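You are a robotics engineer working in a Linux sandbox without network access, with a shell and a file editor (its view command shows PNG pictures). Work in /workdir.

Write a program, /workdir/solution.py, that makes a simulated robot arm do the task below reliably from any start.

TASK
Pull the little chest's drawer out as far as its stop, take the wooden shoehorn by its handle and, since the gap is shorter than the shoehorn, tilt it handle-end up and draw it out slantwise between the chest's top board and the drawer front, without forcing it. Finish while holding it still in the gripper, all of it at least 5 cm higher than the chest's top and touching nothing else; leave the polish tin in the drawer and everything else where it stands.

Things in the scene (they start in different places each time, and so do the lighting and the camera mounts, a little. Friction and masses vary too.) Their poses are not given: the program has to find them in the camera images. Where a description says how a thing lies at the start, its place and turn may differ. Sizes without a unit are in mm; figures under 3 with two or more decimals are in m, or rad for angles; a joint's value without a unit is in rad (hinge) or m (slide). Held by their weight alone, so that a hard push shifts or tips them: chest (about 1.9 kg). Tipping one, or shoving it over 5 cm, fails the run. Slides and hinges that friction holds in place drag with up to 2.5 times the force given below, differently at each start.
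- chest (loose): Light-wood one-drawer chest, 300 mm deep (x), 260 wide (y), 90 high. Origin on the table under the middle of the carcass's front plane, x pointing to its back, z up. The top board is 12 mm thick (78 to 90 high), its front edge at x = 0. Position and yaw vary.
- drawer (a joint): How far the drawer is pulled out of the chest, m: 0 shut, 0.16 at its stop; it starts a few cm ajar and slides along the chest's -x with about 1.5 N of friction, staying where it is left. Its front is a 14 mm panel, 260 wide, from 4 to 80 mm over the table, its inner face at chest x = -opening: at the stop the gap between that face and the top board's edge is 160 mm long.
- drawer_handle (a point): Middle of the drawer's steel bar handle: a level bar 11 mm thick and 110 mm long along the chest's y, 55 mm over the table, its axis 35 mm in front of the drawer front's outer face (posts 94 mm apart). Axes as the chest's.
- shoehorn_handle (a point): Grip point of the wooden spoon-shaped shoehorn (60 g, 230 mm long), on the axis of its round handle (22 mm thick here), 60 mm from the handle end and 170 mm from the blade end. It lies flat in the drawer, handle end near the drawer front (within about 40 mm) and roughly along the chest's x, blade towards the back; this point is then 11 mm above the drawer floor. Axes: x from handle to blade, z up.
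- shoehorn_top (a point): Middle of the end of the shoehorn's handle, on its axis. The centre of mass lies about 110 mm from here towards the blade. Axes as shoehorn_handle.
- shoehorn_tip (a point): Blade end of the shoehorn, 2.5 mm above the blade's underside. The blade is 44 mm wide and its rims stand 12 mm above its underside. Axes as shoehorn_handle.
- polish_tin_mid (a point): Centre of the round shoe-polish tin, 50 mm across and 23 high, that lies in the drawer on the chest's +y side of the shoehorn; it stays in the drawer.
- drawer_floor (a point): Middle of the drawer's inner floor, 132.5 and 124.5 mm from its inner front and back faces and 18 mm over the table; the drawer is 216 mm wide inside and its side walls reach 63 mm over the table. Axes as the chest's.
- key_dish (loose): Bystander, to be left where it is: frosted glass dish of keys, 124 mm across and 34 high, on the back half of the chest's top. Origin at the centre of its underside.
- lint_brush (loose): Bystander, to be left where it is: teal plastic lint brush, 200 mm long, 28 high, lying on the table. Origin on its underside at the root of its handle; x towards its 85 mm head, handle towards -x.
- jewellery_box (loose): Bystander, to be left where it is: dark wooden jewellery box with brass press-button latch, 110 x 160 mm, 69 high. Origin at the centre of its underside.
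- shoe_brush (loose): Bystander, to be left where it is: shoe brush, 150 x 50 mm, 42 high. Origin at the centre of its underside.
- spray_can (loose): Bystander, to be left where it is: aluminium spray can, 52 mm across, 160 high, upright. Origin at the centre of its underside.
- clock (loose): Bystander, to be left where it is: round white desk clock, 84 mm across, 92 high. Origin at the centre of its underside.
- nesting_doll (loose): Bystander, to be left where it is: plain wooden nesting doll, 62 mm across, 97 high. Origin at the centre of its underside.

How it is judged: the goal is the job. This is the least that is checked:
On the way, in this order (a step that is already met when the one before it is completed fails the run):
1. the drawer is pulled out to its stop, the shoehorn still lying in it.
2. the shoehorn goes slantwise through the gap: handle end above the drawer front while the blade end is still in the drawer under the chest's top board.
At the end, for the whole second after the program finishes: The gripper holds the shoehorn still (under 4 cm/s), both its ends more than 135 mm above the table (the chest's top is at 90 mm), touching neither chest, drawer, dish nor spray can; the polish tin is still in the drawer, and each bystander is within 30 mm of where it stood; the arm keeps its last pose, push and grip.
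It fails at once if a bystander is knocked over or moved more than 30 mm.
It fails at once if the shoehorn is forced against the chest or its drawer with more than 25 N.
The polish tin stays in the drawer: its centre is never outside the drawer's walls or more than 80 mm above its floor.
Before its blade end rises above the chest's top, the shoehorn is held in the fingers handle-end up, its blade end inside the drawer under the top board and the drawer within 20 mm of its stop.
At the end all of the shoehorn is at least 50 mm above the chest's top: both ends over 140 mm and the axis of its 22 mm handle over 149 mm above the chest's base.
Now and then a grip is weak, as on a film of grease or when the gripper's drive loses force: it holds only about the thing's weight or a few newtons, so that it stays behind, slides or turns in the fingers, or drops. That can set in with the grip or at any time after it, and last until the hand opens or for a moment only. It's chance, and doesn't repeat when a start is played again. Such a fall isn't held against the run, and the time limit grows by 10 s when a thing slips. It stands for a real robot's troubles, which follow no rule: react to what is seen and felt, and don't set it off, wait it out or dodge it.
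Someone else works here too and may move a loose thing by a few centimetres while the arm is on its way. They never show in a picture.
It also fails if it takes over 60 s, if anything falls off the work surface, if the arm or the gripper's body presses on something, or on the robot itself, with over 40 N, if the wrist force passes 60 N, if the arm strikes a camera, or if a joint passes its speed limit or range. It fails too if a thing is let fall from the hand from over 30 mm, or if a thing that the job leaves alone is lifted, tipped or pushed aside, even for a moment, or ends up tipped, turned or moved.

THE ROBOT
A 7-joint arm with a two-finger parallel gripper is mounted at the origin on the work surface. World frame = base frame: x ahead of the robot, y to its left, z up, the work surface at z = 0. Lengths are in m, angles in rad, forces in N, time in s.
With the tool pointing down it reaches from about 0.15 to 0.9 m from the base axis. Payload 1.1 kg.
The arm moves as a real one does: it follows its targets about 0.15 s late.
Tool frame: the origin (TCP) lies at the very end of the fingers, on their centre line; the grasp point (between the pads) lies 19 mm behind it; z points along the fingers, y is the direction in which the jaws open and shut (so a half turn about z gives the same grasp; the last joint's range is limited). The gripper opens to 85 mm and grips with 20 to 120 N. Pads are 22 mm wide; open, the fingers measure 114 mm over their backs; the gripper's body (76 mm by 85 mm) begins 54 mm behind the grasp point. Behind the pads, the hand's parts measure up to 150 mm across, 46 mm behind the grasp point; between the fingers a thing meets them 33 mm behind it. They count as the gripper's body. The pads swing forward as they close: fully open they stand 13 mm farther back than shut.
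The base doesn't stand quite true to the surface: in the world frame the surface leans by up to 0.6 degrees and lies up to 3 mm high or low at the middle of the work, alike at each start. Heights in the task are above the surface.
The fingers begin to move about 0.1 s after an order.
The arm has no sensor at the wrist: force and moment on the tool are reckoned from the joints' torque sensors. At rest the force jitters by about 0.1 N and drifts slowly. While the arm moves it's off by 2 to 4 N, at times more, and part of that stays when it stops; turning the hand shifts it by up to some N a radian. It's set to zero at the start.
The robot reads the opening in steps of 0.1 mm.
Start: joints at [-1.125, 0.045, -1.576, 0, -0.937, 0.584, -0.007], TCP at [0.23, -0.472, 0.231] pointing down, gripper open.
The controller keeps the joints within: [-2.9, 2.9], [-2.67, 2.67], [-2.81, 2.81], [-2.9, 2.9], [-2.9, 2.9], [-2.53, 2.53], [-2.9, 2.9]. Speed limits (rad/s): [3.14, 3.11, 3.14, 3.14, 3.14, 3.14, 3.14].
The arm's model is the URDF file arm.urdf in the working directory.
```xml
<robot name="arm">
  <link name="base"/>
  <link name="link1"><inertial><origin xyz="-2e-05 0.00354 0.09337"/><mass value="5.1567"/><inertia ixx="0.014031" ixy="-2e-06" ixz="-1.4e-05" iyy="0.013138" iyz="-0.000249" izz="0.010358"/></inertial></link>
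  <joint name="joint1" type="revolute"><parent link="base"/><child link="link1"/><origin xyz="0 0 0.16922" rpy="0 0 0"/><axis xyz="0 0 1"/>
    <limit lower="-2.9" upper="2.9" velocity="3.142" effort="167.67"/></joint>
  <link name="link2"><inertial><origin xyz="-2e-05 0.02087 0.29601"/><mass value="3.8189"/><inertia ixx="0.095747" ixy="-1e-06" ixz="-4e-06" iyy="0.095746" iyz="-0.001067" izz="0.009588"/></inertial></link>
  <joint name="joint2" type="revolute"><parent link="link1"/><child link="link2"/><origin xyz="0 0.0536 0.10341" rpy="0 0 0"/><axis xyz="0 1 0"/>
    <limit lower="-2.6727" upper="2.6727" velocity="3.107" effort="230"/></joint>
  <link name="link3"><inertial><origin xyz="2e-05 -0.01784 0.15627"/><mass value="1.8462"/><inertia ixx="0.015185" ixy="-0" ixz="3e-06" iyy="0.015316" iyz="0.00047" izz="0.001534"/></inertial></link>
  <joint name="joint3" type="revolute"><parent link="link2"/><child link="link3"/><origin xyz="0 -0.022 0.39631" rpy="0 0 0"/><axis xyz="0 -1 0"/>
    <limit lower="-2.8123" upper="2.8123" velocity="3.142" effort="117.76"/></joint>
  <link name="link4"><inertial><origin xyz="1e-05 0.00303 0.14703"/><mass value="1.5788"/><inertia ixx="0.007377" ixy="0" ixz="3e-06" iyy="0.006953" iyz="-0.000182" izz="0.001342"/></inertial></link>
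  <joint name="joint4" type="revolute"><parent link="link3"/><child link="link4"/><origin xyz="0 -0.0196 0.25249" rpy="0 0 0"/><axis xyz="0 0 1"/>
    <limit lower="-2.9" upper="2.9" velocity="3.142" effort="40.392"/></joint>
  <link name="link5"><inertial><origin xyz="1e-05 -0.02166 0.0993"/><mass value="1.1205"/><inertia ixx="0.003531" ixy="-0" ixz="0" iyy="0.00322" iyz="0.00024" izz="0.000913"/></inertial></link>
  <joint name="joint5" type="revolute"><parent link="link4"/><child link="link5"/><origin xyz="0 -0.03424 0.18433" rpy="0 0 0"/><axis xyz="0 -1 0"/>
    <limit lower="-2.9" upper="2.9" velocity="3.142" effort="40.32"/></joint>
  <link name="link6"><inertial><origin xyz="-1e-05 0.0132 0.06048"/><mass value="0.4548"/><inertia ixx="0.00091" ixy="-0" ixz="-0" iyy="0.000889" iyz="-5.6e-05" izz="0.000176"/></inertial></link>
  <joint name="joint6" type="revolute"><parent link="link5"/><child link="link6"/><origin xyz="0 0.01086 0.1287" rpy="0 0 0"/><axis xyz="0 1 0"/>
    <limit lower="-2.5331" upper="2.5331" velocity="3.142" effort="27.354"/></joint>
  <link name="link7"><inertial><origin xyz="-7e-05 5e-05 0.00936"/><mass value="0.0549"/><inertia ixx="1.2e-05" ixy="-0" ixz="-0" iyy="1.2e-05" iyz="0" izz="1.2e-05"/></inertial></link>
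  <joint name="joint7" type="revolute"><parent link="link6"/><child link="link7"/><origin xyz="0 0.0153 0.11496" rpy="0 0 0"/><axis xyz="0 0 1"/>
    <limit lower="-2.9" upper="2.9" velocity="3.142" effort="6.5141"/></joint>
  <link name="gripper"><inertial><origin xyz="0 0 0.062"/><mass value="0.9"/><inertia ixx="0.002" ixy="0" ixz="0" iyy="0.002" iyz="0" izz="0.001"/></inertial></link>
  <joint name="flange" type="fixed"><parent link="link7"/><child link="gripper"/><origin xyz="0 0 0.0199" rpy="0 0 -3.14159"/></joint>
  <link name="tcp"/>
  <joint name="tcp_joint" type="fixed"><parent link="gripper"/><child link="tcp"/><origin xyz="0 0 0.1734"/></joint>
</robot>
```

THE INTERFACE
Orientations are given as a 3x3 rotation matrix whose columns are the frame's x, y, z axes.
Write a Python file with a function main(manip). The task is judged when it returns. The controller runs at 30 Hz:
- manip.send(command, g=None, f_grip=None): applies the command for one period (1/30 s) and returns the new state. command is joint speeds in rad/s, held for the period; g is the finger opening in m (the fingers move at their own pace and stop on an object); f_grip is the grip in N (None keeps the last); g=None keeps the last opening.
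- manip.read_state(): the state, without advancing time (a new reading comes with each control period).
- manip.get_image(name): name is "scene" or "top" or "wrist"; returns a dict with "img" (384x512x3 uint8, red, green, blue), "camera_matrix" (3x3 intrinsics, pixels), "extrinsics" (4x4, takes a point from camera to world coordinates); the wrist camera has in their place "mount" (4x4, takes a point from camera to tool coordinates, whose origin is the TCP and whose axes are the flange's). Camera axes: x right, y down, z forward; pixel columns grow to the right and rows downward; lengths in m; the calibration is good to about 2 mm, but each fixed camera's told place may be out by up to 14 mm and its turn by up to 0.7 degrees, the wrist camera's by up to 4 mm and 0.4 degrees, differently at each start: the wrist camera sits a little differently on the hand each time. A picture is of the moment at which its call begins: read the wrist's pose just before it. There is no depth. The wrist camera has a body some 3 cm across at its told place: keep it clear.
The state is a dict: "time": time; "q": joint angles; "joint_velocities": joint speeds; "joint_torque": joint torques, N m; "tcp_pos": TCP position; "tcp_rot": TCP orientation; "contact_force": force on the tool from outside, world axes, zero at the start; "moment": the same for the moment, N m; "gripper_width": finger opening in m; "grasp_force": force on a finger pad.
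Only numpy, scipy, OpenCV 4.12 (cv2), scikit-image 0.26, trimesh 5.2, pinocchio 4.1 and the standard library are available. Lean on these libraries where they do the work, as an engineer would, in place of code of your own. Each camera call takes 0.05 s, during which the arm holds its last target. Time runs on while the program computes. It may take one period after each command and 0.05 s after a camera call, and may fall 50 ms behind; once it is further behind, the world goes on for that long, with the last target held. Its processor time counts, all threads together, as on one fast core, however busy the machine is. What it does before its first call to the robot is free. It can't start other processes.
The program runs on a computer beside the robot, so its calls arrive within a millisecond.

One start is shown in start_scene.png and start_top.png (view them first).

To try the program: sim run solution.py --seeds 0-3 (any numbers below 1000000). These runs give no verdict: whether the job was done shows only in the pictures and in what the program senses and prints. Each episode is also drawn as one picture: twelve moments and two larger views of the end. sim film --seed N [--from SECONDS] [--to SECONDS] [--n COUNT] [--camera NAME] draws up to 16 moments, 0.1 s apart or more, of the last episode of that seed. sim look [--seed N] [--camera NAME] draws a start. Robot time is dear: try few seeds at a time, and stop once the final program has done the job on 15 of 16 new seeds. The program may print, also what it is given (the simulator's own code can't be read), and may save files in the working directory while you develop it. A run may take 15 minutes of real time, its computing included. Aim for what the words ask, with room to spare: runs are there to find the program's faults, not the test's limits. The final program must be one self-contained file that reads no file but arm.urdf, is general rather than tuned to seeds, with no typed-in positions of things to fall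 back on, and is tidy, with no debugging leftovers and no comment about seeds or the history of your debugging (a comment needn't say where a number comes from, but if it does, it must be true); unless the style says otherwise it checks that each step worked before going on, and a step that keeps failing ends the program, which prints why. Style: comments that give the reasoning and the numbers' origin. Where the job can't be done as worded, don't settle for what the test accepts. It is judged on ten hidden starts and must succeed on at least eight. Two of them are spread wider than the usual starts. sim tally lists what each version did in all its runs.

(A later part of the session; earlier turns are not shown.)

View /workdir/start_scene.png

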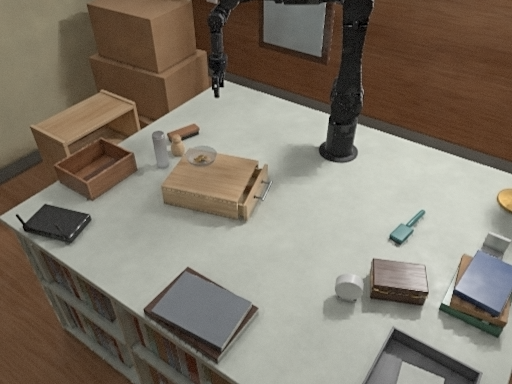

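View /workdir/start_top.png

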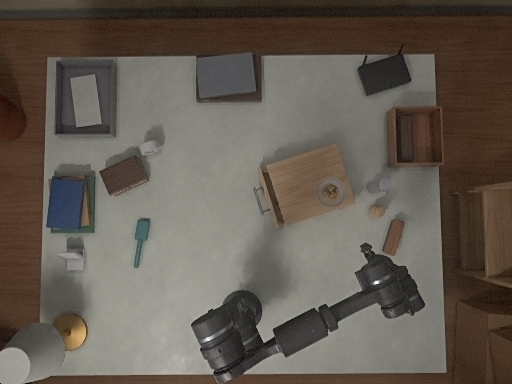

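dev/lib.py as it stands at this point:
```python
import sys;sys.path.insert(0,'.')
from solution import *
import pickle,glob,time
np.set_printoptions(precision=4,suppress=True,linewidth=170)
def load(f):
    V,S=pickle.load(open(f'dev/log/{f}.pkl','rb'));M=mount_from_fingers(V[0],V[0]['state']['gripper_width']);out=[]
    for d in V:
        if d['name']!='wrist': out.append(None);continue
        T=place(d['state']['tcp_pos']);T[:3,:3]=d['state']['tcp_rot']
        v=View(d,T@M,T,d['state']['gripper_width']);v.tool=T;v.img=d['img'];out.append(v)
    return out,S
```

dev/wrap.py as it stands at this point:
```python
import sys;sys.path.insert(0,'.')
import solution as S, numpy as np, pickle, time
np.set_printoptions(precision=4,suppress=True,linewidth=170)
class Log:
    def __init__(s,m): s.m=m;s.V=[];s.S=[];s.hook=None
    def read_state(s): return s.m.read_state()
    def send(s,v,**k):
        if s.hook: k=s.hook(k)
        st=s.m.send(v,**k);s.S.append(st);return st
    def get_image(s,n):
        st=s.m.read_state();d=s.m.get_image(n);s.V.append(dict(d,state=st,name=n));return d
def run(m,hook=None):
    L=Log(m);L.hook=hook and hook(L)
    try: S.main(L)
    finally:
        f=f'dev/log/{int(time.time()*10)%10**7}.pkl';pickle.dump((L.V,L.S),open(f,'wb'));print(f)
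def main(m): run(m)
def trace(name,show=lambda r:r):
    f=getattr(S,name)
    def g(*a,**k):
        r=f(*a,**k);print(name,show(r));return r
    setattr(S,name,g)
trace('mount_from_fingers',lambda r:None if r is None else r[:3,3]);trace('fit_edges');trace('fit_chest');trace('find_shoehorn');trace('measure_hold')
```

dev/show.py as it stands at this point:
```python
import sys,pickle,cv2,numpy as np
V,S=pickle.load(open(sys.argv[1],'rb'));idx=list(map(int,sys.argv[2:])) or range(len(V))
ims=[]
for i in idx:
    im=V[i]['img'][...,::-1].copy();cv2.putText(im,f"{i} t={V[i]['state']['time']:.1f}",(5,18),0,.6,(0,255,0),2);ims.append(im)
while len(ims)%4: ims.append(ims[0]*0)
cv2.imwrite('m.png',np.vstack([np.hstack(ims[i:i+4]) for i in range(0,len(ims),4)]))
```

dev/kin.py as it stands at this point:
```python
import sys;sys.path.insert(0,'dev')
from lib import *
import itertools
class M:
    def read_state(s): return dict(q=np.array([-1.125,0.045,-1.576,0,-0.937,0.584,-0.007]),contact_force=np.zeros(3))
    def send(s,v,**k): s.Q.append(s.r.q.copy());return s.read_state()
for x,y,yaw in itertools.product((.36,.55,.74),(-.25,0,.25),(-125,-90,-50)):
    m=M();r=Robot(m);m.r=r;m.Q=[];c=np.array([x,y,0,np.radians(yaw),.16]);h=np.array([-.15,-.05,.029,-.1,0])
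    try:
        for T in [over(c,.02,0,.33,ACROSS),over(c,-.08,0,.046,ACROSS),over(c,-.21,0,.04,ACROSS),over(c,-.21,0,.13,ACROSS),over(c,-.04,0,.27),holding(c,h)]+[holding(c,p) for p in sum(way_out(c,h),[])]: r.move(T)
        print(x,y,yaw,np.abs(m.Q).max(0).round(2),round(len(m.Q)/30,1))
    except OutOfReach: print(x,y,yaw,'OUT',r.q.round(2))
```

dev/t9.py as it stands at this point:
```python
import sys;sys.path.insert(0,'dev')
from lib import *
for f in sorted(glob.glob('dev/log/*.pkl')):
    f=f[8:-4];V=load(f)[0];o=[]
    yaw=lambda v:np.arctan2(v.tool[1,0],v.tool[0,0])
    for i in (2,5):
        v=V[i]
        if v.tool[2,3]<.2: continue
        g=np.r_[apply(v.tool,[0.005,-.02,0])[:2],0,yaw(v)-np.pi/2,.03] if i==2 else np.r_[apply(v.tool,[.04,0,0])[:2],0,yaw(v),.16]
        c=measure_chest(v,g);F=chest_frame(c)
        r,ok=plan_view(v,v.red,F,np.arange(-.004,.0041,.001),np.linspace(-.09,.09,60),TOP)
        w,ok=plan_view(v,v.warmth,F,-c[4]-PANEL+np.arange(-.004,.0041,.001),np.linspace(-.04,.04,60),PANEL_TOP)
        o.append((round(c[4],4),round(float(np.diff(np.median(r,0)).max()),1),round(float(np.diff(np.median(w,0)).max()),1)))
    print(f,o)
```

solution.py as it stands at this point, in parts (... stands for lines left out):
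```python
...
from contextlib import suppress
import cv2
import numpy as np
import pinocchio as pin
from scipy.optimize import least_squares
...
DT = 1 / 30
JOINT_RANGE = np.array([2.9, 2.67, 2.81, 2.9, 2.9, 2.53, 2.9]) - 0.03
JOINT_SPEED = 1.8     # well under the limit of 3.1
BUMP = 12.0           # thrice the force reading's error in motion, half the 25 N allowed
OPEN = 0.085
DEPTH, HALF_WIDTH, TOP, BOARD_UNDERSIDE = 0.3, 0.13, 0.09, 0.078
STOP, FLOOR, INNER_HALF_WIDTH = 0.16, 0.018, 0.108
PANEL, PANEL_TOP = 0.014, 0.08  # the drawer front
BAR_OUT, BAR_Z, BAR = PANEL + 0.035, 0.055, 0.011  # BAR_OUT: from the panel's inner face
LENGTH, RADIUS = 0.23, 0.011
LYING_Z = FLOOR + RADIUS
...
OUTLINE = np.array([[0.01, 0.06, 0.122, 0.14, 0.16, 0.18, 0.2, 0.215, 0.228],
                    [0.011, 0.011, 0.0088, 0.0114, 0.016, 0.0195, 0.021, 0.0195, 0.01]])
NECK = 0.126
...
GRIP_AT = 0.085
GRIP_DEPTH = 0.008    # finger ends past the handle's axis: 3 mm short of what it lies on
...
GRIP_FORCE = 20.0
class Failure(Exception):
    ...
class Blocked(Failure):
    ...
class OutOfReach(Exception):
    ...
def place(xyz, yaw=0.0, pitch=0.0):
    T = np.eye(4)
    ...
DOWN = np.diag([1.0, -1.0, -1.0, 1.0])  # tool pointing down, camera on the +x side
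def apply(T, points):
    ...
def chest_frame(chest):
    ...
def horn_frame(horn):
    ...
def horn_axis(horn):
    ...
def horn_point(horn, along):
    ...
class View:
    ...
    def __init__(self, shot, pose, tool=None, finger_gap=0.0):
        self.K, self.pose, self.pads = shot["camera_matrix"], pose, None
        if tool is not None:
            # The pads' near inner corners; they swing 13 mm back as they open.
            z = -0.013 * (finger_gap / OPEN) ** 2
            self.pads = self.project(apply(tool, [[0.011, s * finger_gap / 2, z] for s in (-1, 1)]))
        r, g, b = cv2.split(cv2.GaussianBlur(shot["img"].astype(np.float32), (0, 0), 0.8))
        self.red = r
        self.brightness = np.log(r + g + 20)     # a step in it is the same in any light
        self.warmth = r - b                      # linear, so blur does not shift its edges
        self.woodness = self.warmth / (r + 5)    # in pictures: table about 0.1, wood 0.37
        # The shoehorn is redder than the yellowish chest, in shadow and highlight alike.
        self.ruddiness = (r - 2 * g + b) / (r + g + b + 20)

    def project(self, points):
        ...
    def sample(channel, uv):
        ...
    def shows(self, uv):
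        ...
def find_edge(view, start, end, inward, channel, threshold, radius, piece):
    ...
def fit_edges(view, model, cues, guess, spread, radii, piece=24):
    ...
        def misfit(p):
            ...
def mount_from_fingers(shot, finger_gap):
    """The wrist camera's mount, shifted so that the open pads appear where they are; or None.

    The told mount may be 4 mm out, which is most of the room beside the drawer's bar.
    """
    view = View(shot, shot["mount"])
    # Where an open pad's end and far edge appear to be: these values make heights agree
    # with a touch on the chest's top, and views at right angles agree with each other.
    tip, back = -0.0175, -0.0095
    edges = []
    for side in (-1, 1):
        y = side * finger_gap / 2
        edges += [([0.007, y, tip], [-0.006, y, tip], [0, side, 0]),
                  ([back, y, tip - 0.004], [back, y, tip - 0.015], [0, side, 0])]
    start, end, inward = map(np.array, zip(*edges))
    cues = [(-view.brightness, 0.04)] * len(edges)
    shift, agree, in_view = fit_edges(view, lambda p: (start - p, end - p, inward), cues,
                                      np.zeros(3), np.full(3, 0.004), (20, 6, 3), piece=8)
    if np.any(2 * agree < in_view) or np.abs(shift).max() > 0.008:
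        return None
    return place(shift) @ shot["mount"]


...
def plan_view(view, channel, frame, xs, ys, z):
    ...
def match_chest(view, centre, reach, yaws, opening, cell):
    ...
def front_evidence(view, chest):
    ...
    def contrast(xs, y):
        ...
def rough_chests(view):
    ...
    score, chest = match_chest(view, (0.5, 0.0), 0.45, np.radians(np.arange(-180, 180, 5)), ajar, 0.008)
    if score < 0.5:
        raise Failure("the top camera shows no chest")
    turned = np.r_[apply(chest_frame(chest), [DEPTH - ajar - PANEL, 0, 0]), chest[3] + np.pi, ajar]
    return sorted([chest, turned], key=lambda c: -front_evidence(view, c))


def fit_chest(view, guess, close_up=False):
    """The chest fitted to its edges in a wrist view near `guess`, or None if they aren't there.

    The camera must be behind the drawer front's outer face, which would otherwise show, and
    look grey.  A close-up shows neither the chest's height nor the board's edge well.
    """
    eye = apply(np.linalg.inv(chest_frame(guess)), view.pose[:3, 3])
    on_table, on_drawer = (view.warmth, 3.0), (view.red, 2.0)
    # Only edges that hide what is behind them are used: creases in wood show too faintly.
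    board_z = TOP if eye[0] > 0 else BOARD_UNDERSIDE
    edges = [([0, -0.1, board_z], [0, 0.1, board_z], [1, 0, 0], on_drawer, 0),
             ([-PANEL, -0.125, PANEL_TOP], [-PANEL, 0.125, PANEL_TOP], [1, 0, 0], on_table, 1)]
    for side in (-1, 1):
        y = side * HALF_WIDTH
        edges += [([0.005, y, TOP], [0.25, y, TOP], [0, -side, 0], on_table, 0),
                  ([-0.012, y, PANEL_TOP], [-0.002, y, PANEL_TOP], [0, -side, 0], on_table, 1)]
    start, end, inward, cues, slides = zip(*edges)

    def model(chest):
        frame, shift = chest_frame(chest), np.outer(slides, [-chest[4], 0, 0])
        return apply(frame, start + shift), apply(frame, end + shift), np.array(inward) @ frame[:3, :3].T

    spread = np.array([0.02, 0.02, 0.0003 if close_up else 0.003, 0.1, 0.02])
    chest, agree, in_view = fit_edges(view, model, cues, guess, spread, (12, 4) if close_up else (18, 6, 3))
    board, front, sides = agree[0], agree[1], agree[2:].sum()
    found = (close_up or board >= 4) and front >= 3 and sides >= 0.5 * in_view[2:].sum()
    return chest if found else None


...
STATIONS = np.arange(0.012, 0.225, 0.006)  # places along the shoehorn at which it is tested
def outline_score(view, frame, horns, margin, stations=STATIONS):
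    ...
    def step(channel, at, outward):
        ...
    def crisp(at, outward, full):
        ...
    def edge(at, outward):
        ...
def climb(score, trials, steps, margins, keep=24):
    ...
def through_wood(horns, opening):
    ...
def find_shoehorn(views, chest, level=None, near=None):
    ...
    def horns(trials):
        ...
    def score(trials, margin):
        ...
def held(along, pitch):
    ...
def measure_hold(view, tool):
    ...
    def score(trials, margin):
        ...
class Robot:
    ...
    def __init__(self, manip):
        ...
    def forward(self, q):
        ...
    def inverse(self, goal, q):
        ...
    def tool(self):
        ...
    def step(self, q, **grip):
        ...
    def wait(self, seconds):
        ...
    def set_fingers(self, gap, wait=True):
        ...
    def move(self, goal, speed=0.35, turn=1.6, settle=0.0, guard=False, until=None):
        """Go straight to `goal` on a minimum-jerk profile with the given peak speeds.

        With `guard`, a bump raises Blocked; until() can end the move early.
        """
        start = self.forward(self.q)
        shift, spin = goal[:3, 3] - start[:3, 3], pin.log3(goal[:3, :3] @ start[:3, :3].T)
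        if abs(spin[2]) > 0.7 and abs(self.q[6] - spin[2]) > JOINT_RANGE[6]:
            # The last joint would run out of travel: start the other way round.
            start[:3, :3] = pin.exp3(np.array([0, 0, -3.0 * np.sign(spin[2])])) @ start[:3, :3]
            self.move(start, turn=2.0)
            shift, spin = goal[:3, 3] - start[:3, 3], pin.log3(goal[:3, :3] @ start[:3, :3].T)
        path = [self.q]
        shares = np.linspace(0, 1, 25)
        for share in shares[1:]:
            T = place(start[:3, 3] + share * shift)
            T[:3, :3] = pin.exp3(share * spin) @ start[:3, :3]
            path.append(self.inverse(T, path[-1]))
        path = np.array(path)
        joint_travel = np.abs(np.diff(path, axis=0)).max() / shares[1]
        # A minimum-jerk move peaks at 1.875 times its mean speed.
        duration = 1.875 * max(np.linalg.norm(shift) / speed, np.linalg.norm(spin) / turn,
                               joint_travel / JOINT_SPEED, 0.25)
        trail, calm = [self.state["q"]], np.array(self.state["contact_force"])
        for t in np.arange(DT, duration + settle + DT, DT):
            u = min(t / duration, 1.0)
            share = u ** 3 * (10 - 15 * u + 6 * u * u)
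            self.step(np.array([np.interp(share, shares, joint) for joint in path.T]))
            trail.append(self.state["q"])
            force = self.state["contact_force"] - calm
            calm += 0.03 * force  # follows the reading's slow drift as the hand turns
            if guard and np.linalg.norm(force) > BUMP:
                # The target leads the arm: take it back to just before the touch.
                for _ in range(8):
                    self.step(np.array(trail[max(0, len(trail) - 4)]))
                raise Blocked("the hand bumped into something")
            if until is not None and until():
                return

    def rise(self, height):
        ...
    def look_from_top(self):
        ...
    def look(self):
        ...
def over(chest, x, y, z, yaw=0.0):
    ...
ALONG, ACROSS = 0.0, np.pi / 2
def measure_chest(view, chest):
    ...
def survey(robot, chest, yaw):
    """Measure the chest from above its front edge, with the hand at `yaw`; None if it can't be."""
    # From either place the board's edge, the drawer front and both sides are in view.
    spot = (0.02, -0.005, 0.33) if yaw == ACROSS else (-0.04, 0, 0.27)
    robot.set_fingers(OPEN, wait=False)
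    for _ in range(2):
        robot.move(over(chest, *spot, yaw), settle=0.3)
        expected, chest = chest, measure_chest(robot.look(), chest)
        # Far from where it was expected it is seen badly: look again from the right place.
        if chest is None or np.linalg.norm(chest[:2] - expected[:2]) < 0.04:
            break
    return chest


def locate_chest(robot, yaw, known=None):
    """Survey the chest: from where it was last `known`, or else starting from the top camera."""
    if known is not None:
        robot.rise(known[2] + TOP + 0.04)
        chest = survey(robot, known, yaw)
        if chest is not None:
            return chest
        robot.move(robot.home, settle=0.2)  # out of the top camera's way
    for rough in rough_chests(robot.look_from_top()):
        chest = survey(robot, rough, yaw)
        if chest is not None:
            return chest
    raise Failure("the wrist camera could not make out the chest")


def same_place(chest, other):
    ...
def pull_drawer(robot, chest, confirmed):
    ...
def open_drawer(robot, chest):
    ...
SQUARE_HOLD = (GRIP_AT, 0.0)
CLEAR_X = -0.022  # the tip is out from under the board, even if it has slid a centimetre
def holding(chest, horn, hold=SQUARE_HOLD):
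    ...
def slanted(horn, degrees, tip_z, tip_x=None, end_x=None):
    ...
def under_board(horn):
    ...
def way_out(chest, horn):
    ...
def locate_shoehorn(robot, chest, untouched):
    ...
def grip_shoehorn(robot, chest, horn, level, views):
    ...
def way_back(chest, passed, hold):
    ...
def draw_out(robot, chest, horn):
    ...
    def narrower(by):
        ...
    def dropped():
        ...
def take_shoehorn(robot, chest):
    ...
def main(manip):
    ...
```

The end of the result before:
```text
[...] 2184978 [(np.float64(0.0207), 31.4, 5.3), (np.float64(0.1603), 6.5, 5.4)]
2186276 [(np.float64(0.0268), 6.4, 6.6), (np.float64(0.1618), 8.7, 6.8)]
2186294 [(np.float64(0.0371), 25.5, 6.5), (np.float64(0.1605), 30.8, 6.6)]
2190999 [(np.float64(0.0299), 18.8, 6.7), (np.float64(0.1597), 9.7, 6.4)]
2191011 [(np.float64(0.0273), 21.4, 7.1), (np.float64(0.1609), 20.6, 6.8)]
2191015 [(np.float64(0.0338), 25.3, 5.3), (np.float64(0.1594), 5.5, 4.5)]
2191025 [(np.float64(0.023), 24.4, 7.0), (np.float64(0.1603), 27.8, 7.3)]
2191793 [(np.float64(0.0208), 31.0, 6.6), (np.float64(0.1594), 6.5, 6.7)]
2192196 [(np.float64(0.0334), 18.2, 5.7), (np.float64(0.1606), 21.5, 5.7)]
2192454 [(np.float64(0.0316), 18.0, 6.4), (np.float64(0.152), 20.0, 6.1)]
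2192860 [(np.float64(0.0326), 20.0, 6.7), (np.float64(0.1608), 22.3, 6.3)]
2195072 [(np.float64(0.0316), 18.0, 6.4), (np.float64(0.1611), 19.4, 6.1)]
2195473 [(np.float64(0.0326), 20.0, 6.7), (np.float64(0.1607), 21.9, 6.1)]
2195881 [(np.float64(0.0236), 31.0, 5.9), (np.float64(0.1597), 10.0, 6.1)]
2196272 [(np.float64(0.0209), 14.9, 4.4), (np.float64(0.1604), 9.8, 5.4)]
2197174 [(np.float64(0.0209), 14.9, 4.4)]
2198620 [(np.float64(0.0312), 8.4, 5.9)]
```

```bash
cd /workdir; python3 - <<'E'
s=open('solution.py').read()
def rep(a,b):
    global s
    assert s.count(a)==1,a
    s=s.replace(a,b)
rep('''    for side in (-1, 1):
        y = side * HALF_WIDTH
''','''    # A well-lit drawer floor can look just like the board, but beside the narrower drawer the
    # two ends of the board's edge always show against the table.
    edges += [([0, side * 0.116, TOP], [0, side * 0.127, TOP], [1, 0, 0], on_table, 0) for side in (-1, 1)]
    for side in (-1, 1):
        y = side * HALF_WIDTH
''')
rep('''    board, front, sides = agree[0], agree[1], agree[2:].sum()
    found = (close_up or board >= 4) and front >= 3 and sides >= 0.5 * in_view[2:].sum()
''','''    board, front, corners, sides = agree[0], agree[1], agree[2:4].sum(), agree[4:].sum()
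    found = (close_up or board >= 4 or corners == 2) and front >= 3 and sides >= 0.5 * in_view[4:].sum()
''')
open('solution.py','w').write(s)
E
cat > dev/t9.py <<'E'
import sys;sys.path.insert(0,'dev')
from lib import *
for f in sorted(glob.glob('dev/log/*.pkl')):
    f=f[8:-4];V=load(f)[0];o=[]
    yaw=lambda v:np.arctan2(v.tool[1,0],v.tool[0,0])
    for i in (2,5):
        v=V[i]
        if v.tool[2,3]<.2: continue
        g=np.r_[apply(v.tool,[0.005,-.02,0])[:2],0,yaw(v)-np.pi/2,.03] if i==2 else np.r_[apply(v.tool,[.04,0,0])[:2],0,yaw(v),.16]
        c=measure_chest(v,g);g2=g.copy();g2[4]=.19-g[4];c3=measure_chest(v,g2)
        v.red=v.red*0;c2=measure_chest(v,g)
        o.append([None if x is None else round(float(x[4])*1000,1) for x in (c,c2,c3)])
    print(f,o)
E
python3 dev/t9.py; sim run dev/wrap.py --seeds 1000
```

```text
2184845 [[35.4, 35.4, 35.4], [160.4, 160.5, 160.2]]
2184978 [[20.8, 21.2, 20.7], [160.3, 160.3, 160.3]]
2186276 [[26.6, 26.1, 26.6], [161.7, 160.7, 160.8]]
2186294 [[37.2, 37.2, 37.2], [160.5, 160.7, 160.5]]
2190999 [[30.0, 30.2, 29.7], [159.7, 159.8, 159.7]]
2191011 [[27.2, 27.2, 27.2], [160.8, 160.5, 160.8]]
2191015 [[33.8, 34.1, 33.5], [159.5, 160.0, 65.2]]
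2191025 [[23.0, 23.0, 23.0], [160.3, 160.3, 36.0]]
2191793 [[20.8, 21.2, 20.9], [159.5, 159.5, 62.8]]
2192196 [[33.3, 32.8, 33.3], [160.6, 160.5, 160.6]]
2192454 [[31.6, 31.5, 31.5], [151.9, 151.8, 151.9]]
2192860 [[32.5, 32.2, 32.5], [160.8, 160.8, 160.8]]
2195072 [[31.6, 31.5, 31.5], [161.1, 160.9, 161.1]]
2195473 [[32.5, 32.2, 32.5], [160.8, 160.7, 160.8]]
2195881 [[23.7, 24.0, 23.7], [159.8, 160.1, 159.8]]
2196272 [[20.9, 21.0, 21.0], [160.3, 160.1, 160.3]]
2197174 [[20.9, 21.0, 21.0]]
2198620 [[31.0, 30.3, 30.9]]
seed 1000: ran (27.97 s, 0.73 s of it while the program computed)
  peaks (forces smoothed over 0.04 s; joint_speed as a share of its limit): {'wrist_N': 5.11, 'joint_speed': 0.4}
  printed:
    fit_edges (array([ 0.0001,  0.0004, -0.0012]), array([3, 2, 3, 2]), array([3, 2, 3, 2]))
    mount_from_fingers [ 0.0669 -0.0095 -0.144 ]
    fit_edges (array([ 0.5828,  0.0631, -0.0019,  4.653 ,  0.031 ]), array([ 7,  8,  1,  1,  4,  1, 10,  1]), array([ 7,  8,  1,  1,  4,  1, 10,  1]))
    fit_chest [ 0.5828  0.0631 -0.0019  4.653   0.031 ]
    fit_edges (array([ 0.5822,  0.0613, -0.0019,  4.653 ,  0.032 ]), array([3, 4, 0, 0, 0, 0, 5, 1]), array([4, 4, 0, 1, 0, 0, 5, 1]))
    fit_chest [ 0.5822  0.0613 -0.0019  4.653   0.032 ]
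    fit_edges (array([ 0.5819,  0.0637, -0.002 ,  4.6474,  0.1596]), array([9, 6, 1, 1, 5, 0, 5, 0]), array([9, 6, 1, 1, 5, 0, 5, 0]))
    fit_chest [ 0.5819  0.0637 -0.002   4.6474  0.1596]
    find_shoehorn (array([-0.1478, -0.0447,  0.029 ,  0.0349,  0.    ]), np.float64(0.09019986728170817))
    find_shoehorn (array([-0.1485, -0.0418,  0.029 , -0.0022,  0.    ]), np.float64(0.09182740169439159))
    measure_hold (np.float64(0.08336555423228206), np.float64(-0.03480174074055993))
    measure_hold (np.float64(0.08334367850165858), np.float64(-0.03394550416591407))
    measure_hold (np.float64(0.08346974869135027), np.float64(-0.0193580318883719))
    measure_hold (np.float64(0.08344598299762375), np.float64(-0.019596052154903343))
    measure_hold (np.float64(0.08347483346958458), np.float64(-0.021616895029636377))
    done after 26.5 s: the shoehorn is held clear of the chest
    dev/log/2199603.pkl
seed 1000 drawn, picture: /workdir/pics/film_33_1000.png
1 run
```

```bash
cd /workdir; python3 - <<'E'
s=open('solution.py').read()
a='''    found = (close_up or board >= 4 or corners == 2) and front >= 3 and sides >= 0.5 * in_view[4:].sum()
'''
assert a in s
s=s.replace(a,'''    board_found = corners == 2 or (corners == 1 and board >= 4)  # a shadow's edge has no corners
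    found = (close_up or board_found) and front >= 3 and sides >= 0.5 * in_view[4:].sum()
''')
open('solution.py','w').write(s)
E
python3 dev/t9.py | cut -c9- | tr '\n' ' '; echo; python3 -m pyflakes solution.py; sim run solution.py --seeds 2000-2007 | grep -v drawn
```

```text
[[35.4, 35.4, 35.4], [160.4, 160.5, 160.2]] [[20.8, 21.2, 20.7], [160.3, 160.3, 160.3]] [[26.6, 26.1, 26.6], [161.7, 160.7, 160.8]] [[37.2, 37.2, 37.2], [160.5, 160.7, 160.5]] [[30.0, 30.2, 29.7], [159.7, 159.8, 159.7]] [[27.2, 27.2, 27.2], [160.8, 160.5, 160.8]] [[33.8, 34.1, 33.5], [159.5, 160.0, 159.5]] [[23.0, 23.0, 23.0], [160.3, 160.3, 160.3]] [[20.8, 21.2, 20.9], [159.5, 159.5, 159.5]] [[33.3, 32.8, 33.3], [160.6, 160.5, 160.6]] [[31.6, 31.5, 31.5], [151.9, 151.8, 151.9]] [[32.5, 32.2, 32.5], [160.8, 160.8, 160.8]] [[31.6, 31.5, 31.5], [161.1, 160.9, 161.1]] [[32.5, 32.2, 32.5], [160.8, 160.7, 160.8]] [[23.7, 24.0, 23.7], [159.8, 160.1, 159.8]] [[20.9, 21.0, 21.0], [160.3, 160.1, 160.3]] [[20.9, 21.0, 21.0]] [[31.0, 30.3, 30.9]] [[31.0, 30.3, 30.9], [159.6, 159.0, 159.6]] 
seed 2000: ran (25.23 s, 0.73 s of it while the program computed)
  peaks (forces smoothed over 0.04 s; joint_speed as a share of its limit): {'wrist_N': 5.51, 'joint_speed': 0.4}
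  printed:
    done after 23.8 s: the shoehorn is held clear of the chest
seed 2001: ran (27.35 s, 0.75 s of it while the program computed)
  peaks (forces smoothed over 0.04 s; joint_speed as a share of its limit): {'wrist_N': 6.61, 'joint_speed': 0.38}
  printed:
    done after 25.9 s: the shoehorn is held clear of the chest
seed 2002: stopped at 3.60 s: the program stopped with an error, or used up its computing time (3.6 s, 0.28 s of it while the program computed)
  peaks (forces smoothed over 0.04 s; joint_speed as a share of its limit): {'wrist_N': 0.43, 'joint_speed': 0.25}
  printed:
    Traceback (most recent call last):
      File "/workdir/solution.py", line 869, in main
        take_shoehorn(robot, open_drawer(robot, locate_chest(robot, ACROSS)))
                                                ~~~~~~~~~~~~^^^^^^^^^^^^^^^
      File "/workdir/solution.py", line 588, in locate_chest
        chest = survey(robot, rough, yaw)
      File "/workdir/solution.py", line 571, in survey
        robot.move(over(chest, *spot, yaw), settle=0.3)
        ~~~~~~~~~~^^^^^^^^^^^^^^^^^^^^^^^^^^^^^^^^^^^^^
      File "/workdir/solution.py", line 496, in move
        self.move(start, turn=2.0)
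        ~~~~~~~~~^^^^^^^^^^^^^^^^^
      File "/workdir/solution.py", line 496, in move
        self.move(start, turn=2.0)
        ~~~~~~~~~^^^^^^^^^^^^^^^^^
      File "/workdir/solution.py", line 496, in move
        self.move(start, turn=2.0)
        ~~~~~~~~~^^^^^^^^^^^^^^^^^
      File "/workdir/solution.py", line 491, in move
        start = self.forward(self.q)
    RecursionError: maximum recursion depth exceeded
seed 2003: ran (26.94 s, 0.71 s of it while the program computed)
  peaks (forces smoothed over 0.04 s; joint_speed as a share of its limit): {'wrist_N': 5.98, 'joint_speed': 0.37}
  printed:
    done after 25.5 s: the shoehorn is held clear of the chest
seed 2004: ran (33.42 s, 1.16 s of it while the program computed)
  peaks (forces smoothed over 0.04 s; joint_speed as a share of its limit): {'wrist_N': 14.95, 'joint_speed': 0.36}
  printed:
    the shoehorn is not out yet: the grip gave way
    done after 32.0 s: the shoehorn is held clear of the chest
seed 2005: ran (34.31 s, 1.11 s of it while the program computed)
  peaks (forces smoothed over 0.04 s; joint_speed as a share of its limit): {'wrist_N': 5.15, 'joint_speed': 0.38}
  printed:
    the shoehorn is not out yet: the shoehorn stayed behind
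    done after 32.9 s: the shoehorn is held clear of the chest
seed 2006: ran (25.32 s, 0.72 s of it while the program computed)
  peaks (forces smoothed over 0.04 s; joint_speed as a share of its limit): {'wrist_N': 5.66, 'joint_speed': 0.39}
  printed:
    done after 23.9 s: the shoehorn is held clear of the chest
seed 2007: ran (25.05 s, 0.72 s of it while the program computed)
  peaks (forces smoothed over 0.04 s; joint_speed as a share of its limit): {'wrist_N': 4.58, 'joint_speed': 0.36}
  printed:
    done after 23.6 s: the shoehorn is held clear of the chest
8 run
```

```bash
cd /workdir; sim run dev/wrap.py --seeds 2002 | grep -v '^      ' | tee dev/a.txt; python3 dev/show.py $(grep -o 'dev/log/[0-9]*.pkl' dev/a.txt); sim film --seed 2004 --from 17 --to 32 --n 16 --camera wrist; ls pics | grep 2004
```

View /workdir/m.png

```text
seed 2002: stopped at 3.59 s: the program stopped with an error, or used up its computing time (3.59 s, 0.28 s of it while the program computed)
  peaks (forces smoothed over 0.04 s; joint_speed as a share of its limit): {'wrist_N': 0.43, 'joint_speed': 0.25}
  printed:
    Traceback (most recent call last):
    RecursionError: maximum recursion depth exceeded
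    fit_edges (array([-0.0013,  0.0019, -0.0023]), array([3, 2, 3, 2]), array([3, 2, 3, 2]))
    mount_from_fingers [ 0.0655 -0.008  -0.145 ]
    fit_edges (array([ 0.496 , -0.014 , -0.0006,  4.6146,  0.0174]), array([ 6,  9,  0,  0,  5,  1, 10,  1]), array([ 7,  9,  1,  1,  5,  1, 10,  1]))
    fit_chest None
    fit_edges (array([ 0.496 , -0.014 , -0.0007,  4.6145,  0.0174]), array([ 6,  9,  0,  0,  5,  1, 10,  1]), array([ 7,  9,  1,  1,  5,  1, 10,  1]))
    fit_chest None
    fit_edges (array([ 0.4959, -0.014 , -0.0008,  4.6155,  0.048 ]), array([ 6,  0,  0,  0,  5,  0, 10,  0]), array([ 7,  9,  1,  1,  5,  1, 10,  1]))
    fit_chest None
    fit_edges (array([ 0.4959, -0.014 , -0.0008,  4.6155,  0.076 ]), array([ 6,  0,  0,  0,  5,  0, 10,  0]), array([ 7,  8,  1,  1,  5,  0, 10,  1]))
    fit_chest None
    fit_edges (array([ 0.4959, -0.014 , -0.0008,  4.6155,  0.104 ]), array([ 6,  0,  0,  0,  5,  0, 10,  0]), array([ 7,  8,  1,  1,  5,  0, 10,  1]))
    fit_chest None
    fit_edges (array([ 0.4959, -0.014 , -0.0008,  4.6155,  0.132 ]), array([ 6,  0,  0,  0,  5,  0, 10,  0]), array([ 7,  8,  1,  1,  5,  0, 10,  1]))
    fit_chest None
    fit_edges (array([ 0.4959, -0.014 , -0.0008,  4.6155,  0.16  ]), array([ 6,  0,  0,  0,  5,  0, 10,  0]), array([ 7,  8,  1,  1,  5,  0, 10,  1]))
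    fit_chest None
    dev/log/2200678.pkl
seed 2002 drawn, picture: /workdir/pics/film_42_2002.png
1 run
picture: /workdir/pics/part_3_2004.png
film_41_2004.png
part_3_2004.png
```

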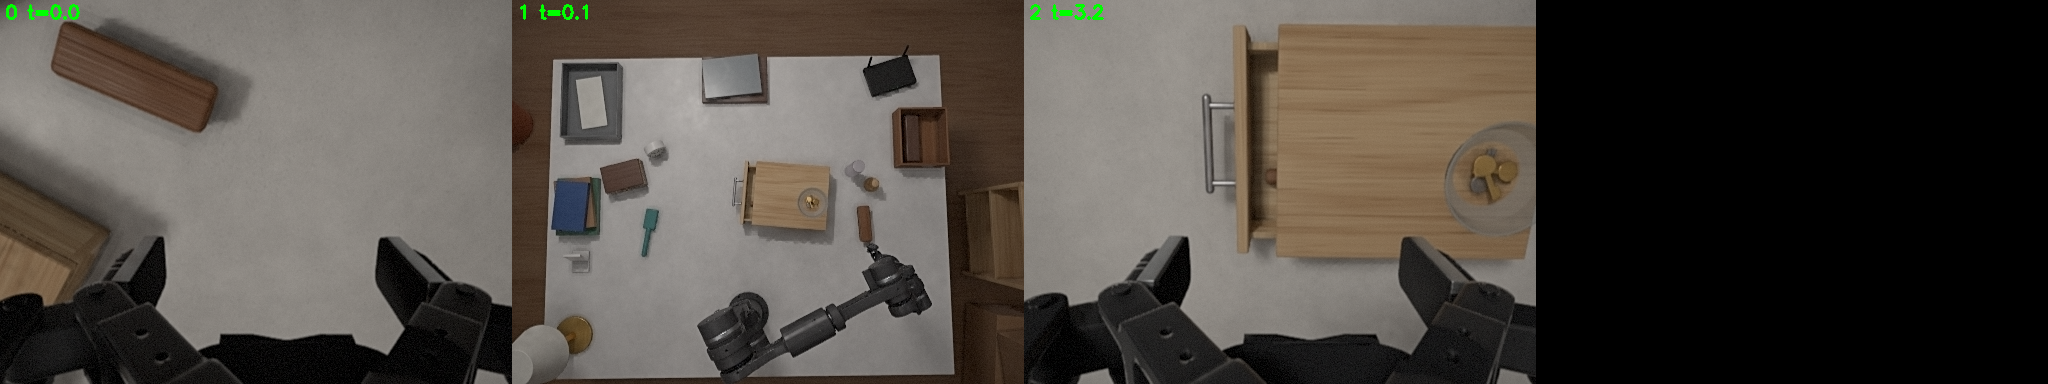

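```bash
cd /workdir; python3 - <<'E'
s=open('solution.py').read()
def rep(a,b):
    global s
    assert s.count(a)==1,a
    s=s.replace(a,b)
def between(a,b,new):
    global s
    i=s.index(a);j=s.index(b,i) if b else len(s);s=s[:i]+new+s[j:]
between("def fit_chest","    def model(chest)",'''def fit_chest(view, guess, close_up=False):
    """The chest fitted to its edges in a wrist view near `guess`, or None if they aren't there.

    Only edges between wood and bare table are used: inside the drawer, shadows mimic edges
    and a lit floor looks like the board.  The camera must be behind the crosswise edges, so
    that the faces below them are hidden; a close-up is not, for the board's, and ignores it.
    """
    # Each edge: start, end, the way into the wood, and whether it slides with the drawer.
    edges = [([-PANEL, -0.125, PANEL_TOP], [-PANEL, 0.125, PANEL_TOP], [1, 0, 0], 1)]
    for side in (-1, 1):
        y = side * HALF_WIDTH
        edges += [([0.005, y, TOP], [0.25, y, TOP], [0, -side, 0], 0),
                  ([-0.012, y, PANEL_TOP], [-0.002, y, PANEL_TOP], [0, -side, 0], 1)]
    if not close_up:  # the two ends of the board's edge, beside the narrower drawer
        edges += [([0, side * 0.116, TOP], [0, side * 0.127, TOP], [1, 0, 0], 0) for side in (-1, 1)]
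    start, end, inward, slides = zip(*edges)
    cues = [(view.warmth, 2.5)] * len(edges)

''')
between("    board, front, corners, sides","    return chest if found",'''    front, sides, corners = agree[0], agree[1:5].sum(), agree[5:].sum()
    found = front >= 3 and sides >= 0.5 * in_view[1:5].sum() and (close_up or corners >= max(1, in_view[5:].sum()))
''')
between("        if abs(spin[2]) > 0.7 and","        path = [self.q]",'''        if abs(spin[2]) > 0.7 and abs(self.q[6] - spin[2]) > np.pi:
            spin *= 1 - 2 * np.pi / np.linalg.norm(spin)  # the last joint has to go the long way round
''')
between("    spot = (0.02, -0.005","def locate_chest",'''    x, y, z = (0.045, -0.005, 0.33) if yaw == ACROSS else (-0.04, 0, 0.27)
    robot.set_fingers(OPEN, wait=False)
    for higher in (0, 0.03):
        robot.move(over(chest, x, y, z + higher, yaw), settle=0.3)
        found = measure_chest(robot.look(), chest)
        if found is not None:
            # Far from where it was expected it is seen badly: look again from the right place.
            if np.linalg.norm(found[:2] - chest[:2]) < 0.03:
                break
            chest = found
    return found


''')
rep('''        chest = survey(robot, rough, yaw)
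        if chest is not None:
            return chest
''','''        with suppress(OutOfReach):
            chest = survey(robot, rough, yaw)
            if chest is not None:
                return chest
''')
rep('"the wrist camera could not make out the chest"','"the wrist camera could not make out the chest, or get over it"')
rep("        self.red = r\n","        self.red = r\n")
open('solution.py','w').write(s)
E
python3 dev/t9.py | cut -c9- | tr '\n' ' '; python3 -m pyflakes solution.py; python3 dev/kin.py | grep -c OUT
cat > dev/t10.py <<'E'
import sys;sys.path.insert(0,'dev')
from lib import *
V=load(2199603)[0];c=np.array([0.5828,0.0631,-0.0019,4.653,0.031])
for d in ([0,0,0],[.003,0,0],[.006,0,0],[-.006,0,0],[0,.012,0],[0,-.03,0],[.03,0,0],[-.03,.01,0]):
    g=np.r_[apply(chest_frame(c),d),c[3:]];print(d,same_place(g,fit_chest(V[3],g,True)))
class M:
    def read_state(s): return dict(q=np.array([-1.125,0.045,-1.576,0,-0.937,0.584,-0.007]),contact_force=np.zeros(3))
    def send(s,v,**k): return s.read_state()
for a in range(-180,180,30):
    r=Robot(M());r.move(over(c,0,0,.3,ACROSS));r.move(over(c,0,0,.3))
    try: r.move(holding(c,np.array([-.2,0,.15,np.radians(a),.2])));q=r.q[6];r.move(over(c,0,0,.3));print(a,round(q,2),round(r.q[6],2))
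    except OutOfReach: print(a,'out')
E
python3 dev/t10.py
```

View /workdir/pics/part_3_2004.png

```text
[[35.4, 35.4, 35.3], [160.5, 160.5, 160.5]] [[21.2, 21.2, 21.2], [160.3, 160.3, 160.3]] [[26.1, 26.1, 26.0], [160.7, 160.7, 160.7]] [[37.2, 37.2, 37.5], [160.7, 160.7, 160.7]] [[30.2, 30.2, 30.3], [159.8, 159.8, 159.8]] [[27.2, 27.2, 27.2], [160.5, 160.5, 160.5]] [[34.1, 34.1, 33.8], [160.0, 160.0, 160.0]] [[23.0, 23.0, 23.0], [160.3, 160.3, 160.3]] [[21.2, 21.2, 21.2], [159.5, 159.5, 159.5]] [[32.8, 32.8, 32.8], [160.5, 160.5, 160.5]] [[31.5, 31.5, 31.5], [151.8, 151.8, 151.8]] [[32.2, 32.2, 32.2], [160.8, 160.8, 160.8]] [[31.5, 31.5, 31.5], [160.9, 160.9, 160.9]] [[32.2, 32.2, 32.2], [160.7, 160.7, 160.7]] [[24.0, 24.0, 24.0], [160.1, 160.1, 160.1]] [[21.0, 21.0, 21.0], [160.1, 160.1, 160.1]] [[21.0, 21.0, 21.0]] [[30.3, 30.3, 30.3]] [[30.3, 30.3, 30.3], [159.0, 159.0, 158.9]] 2
[0, 0, 0] True
[0.003, 0, 0] True
[0.006, 0, 0] False
[-0.006, 0, 0] False
[0, 0.012, 0] False
[0, -0.03, 0] False
[0.03, 0, 0] False
[-0.03, 0.01, 0] False
-180 -0.89 1.73
-150 -1.34 1.73
-120 -1.85 1.73
-90 -2.48 1.73
-60 out
-30 2.34 1.73
0 1.74 1.73
30 1.24 1.73
60 0.8 1.73
90 0.38 1.73
120 -0.04 1.73
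150 -0.46 1.73
Traceback (most recent call last):
  File "/workdir/dev/t9.py", line 7, in <module>
    v=V[i]
      ~^^^
IndexError: list index out of range
```

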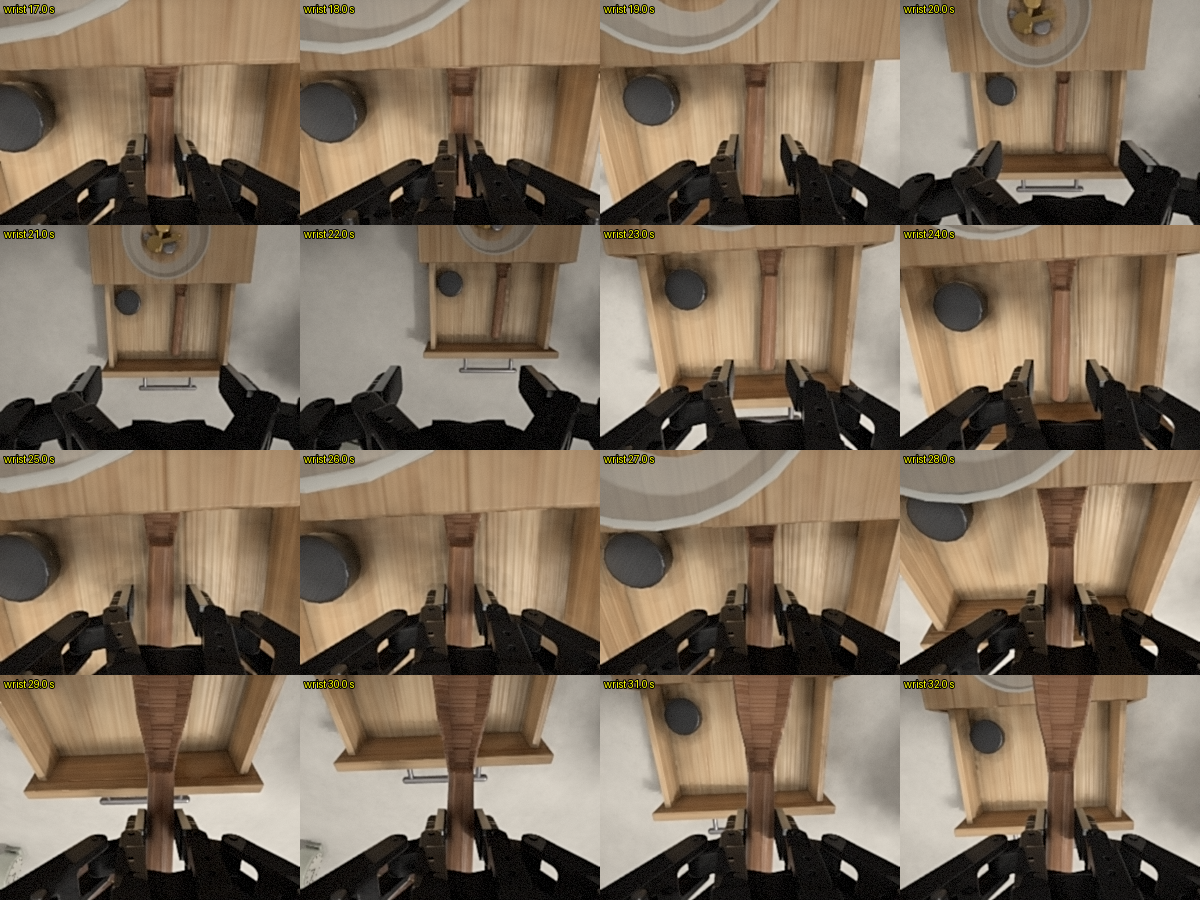

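View /workdir/pics/film_41_2004.png

```bash
cd /workdir; sim film --seed 2004 --from 0 --to 20 --n 6 --camera top
```

View /workdir/pics/part_4_2004.png

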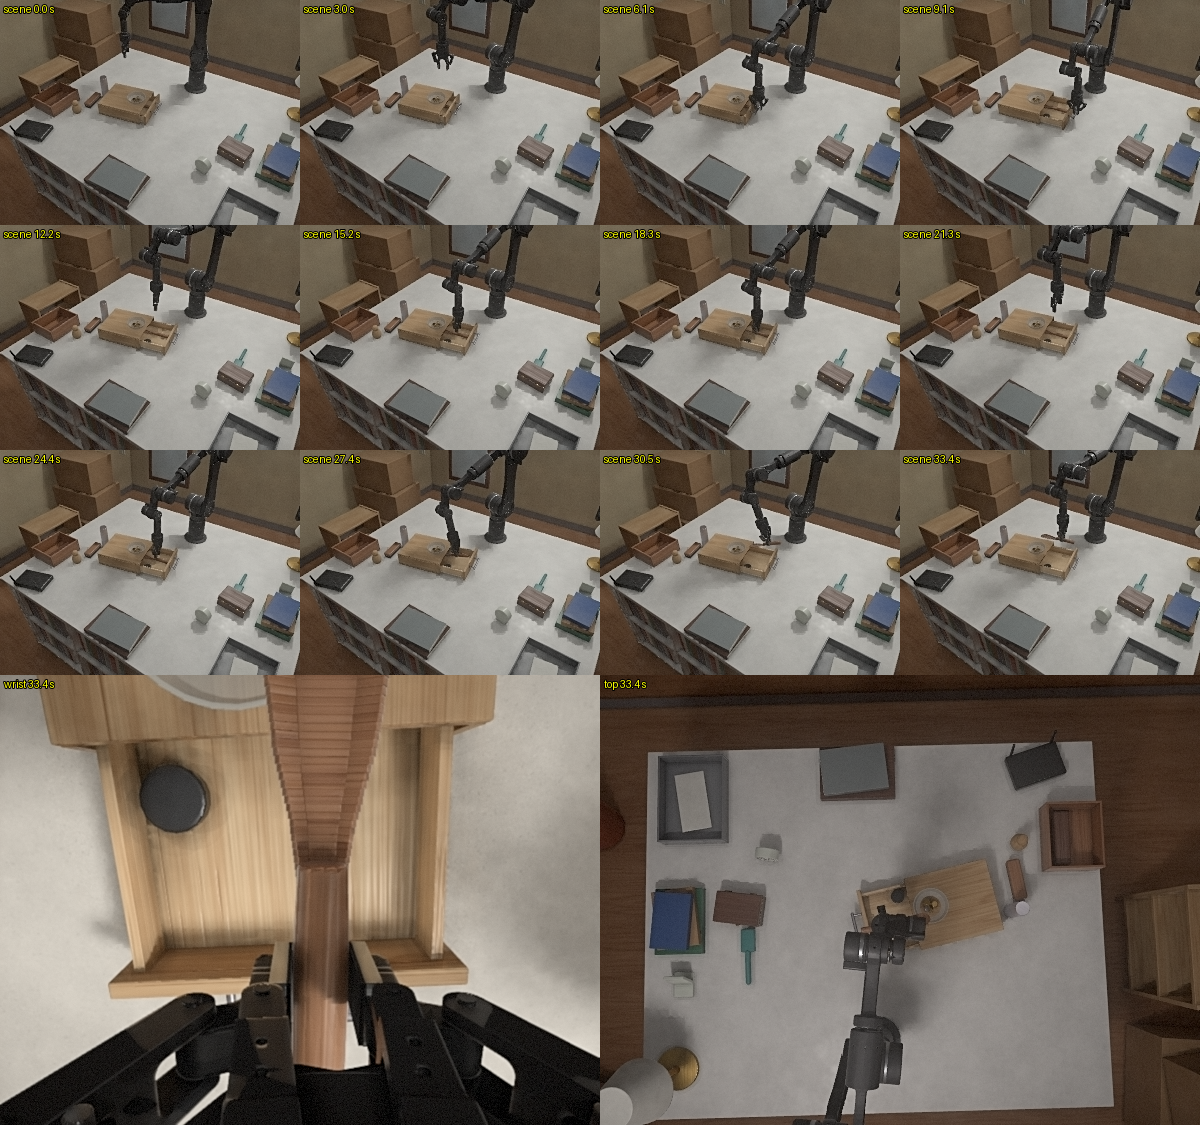

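```text
picture: /workdir/pics/part_4_2004.png
```

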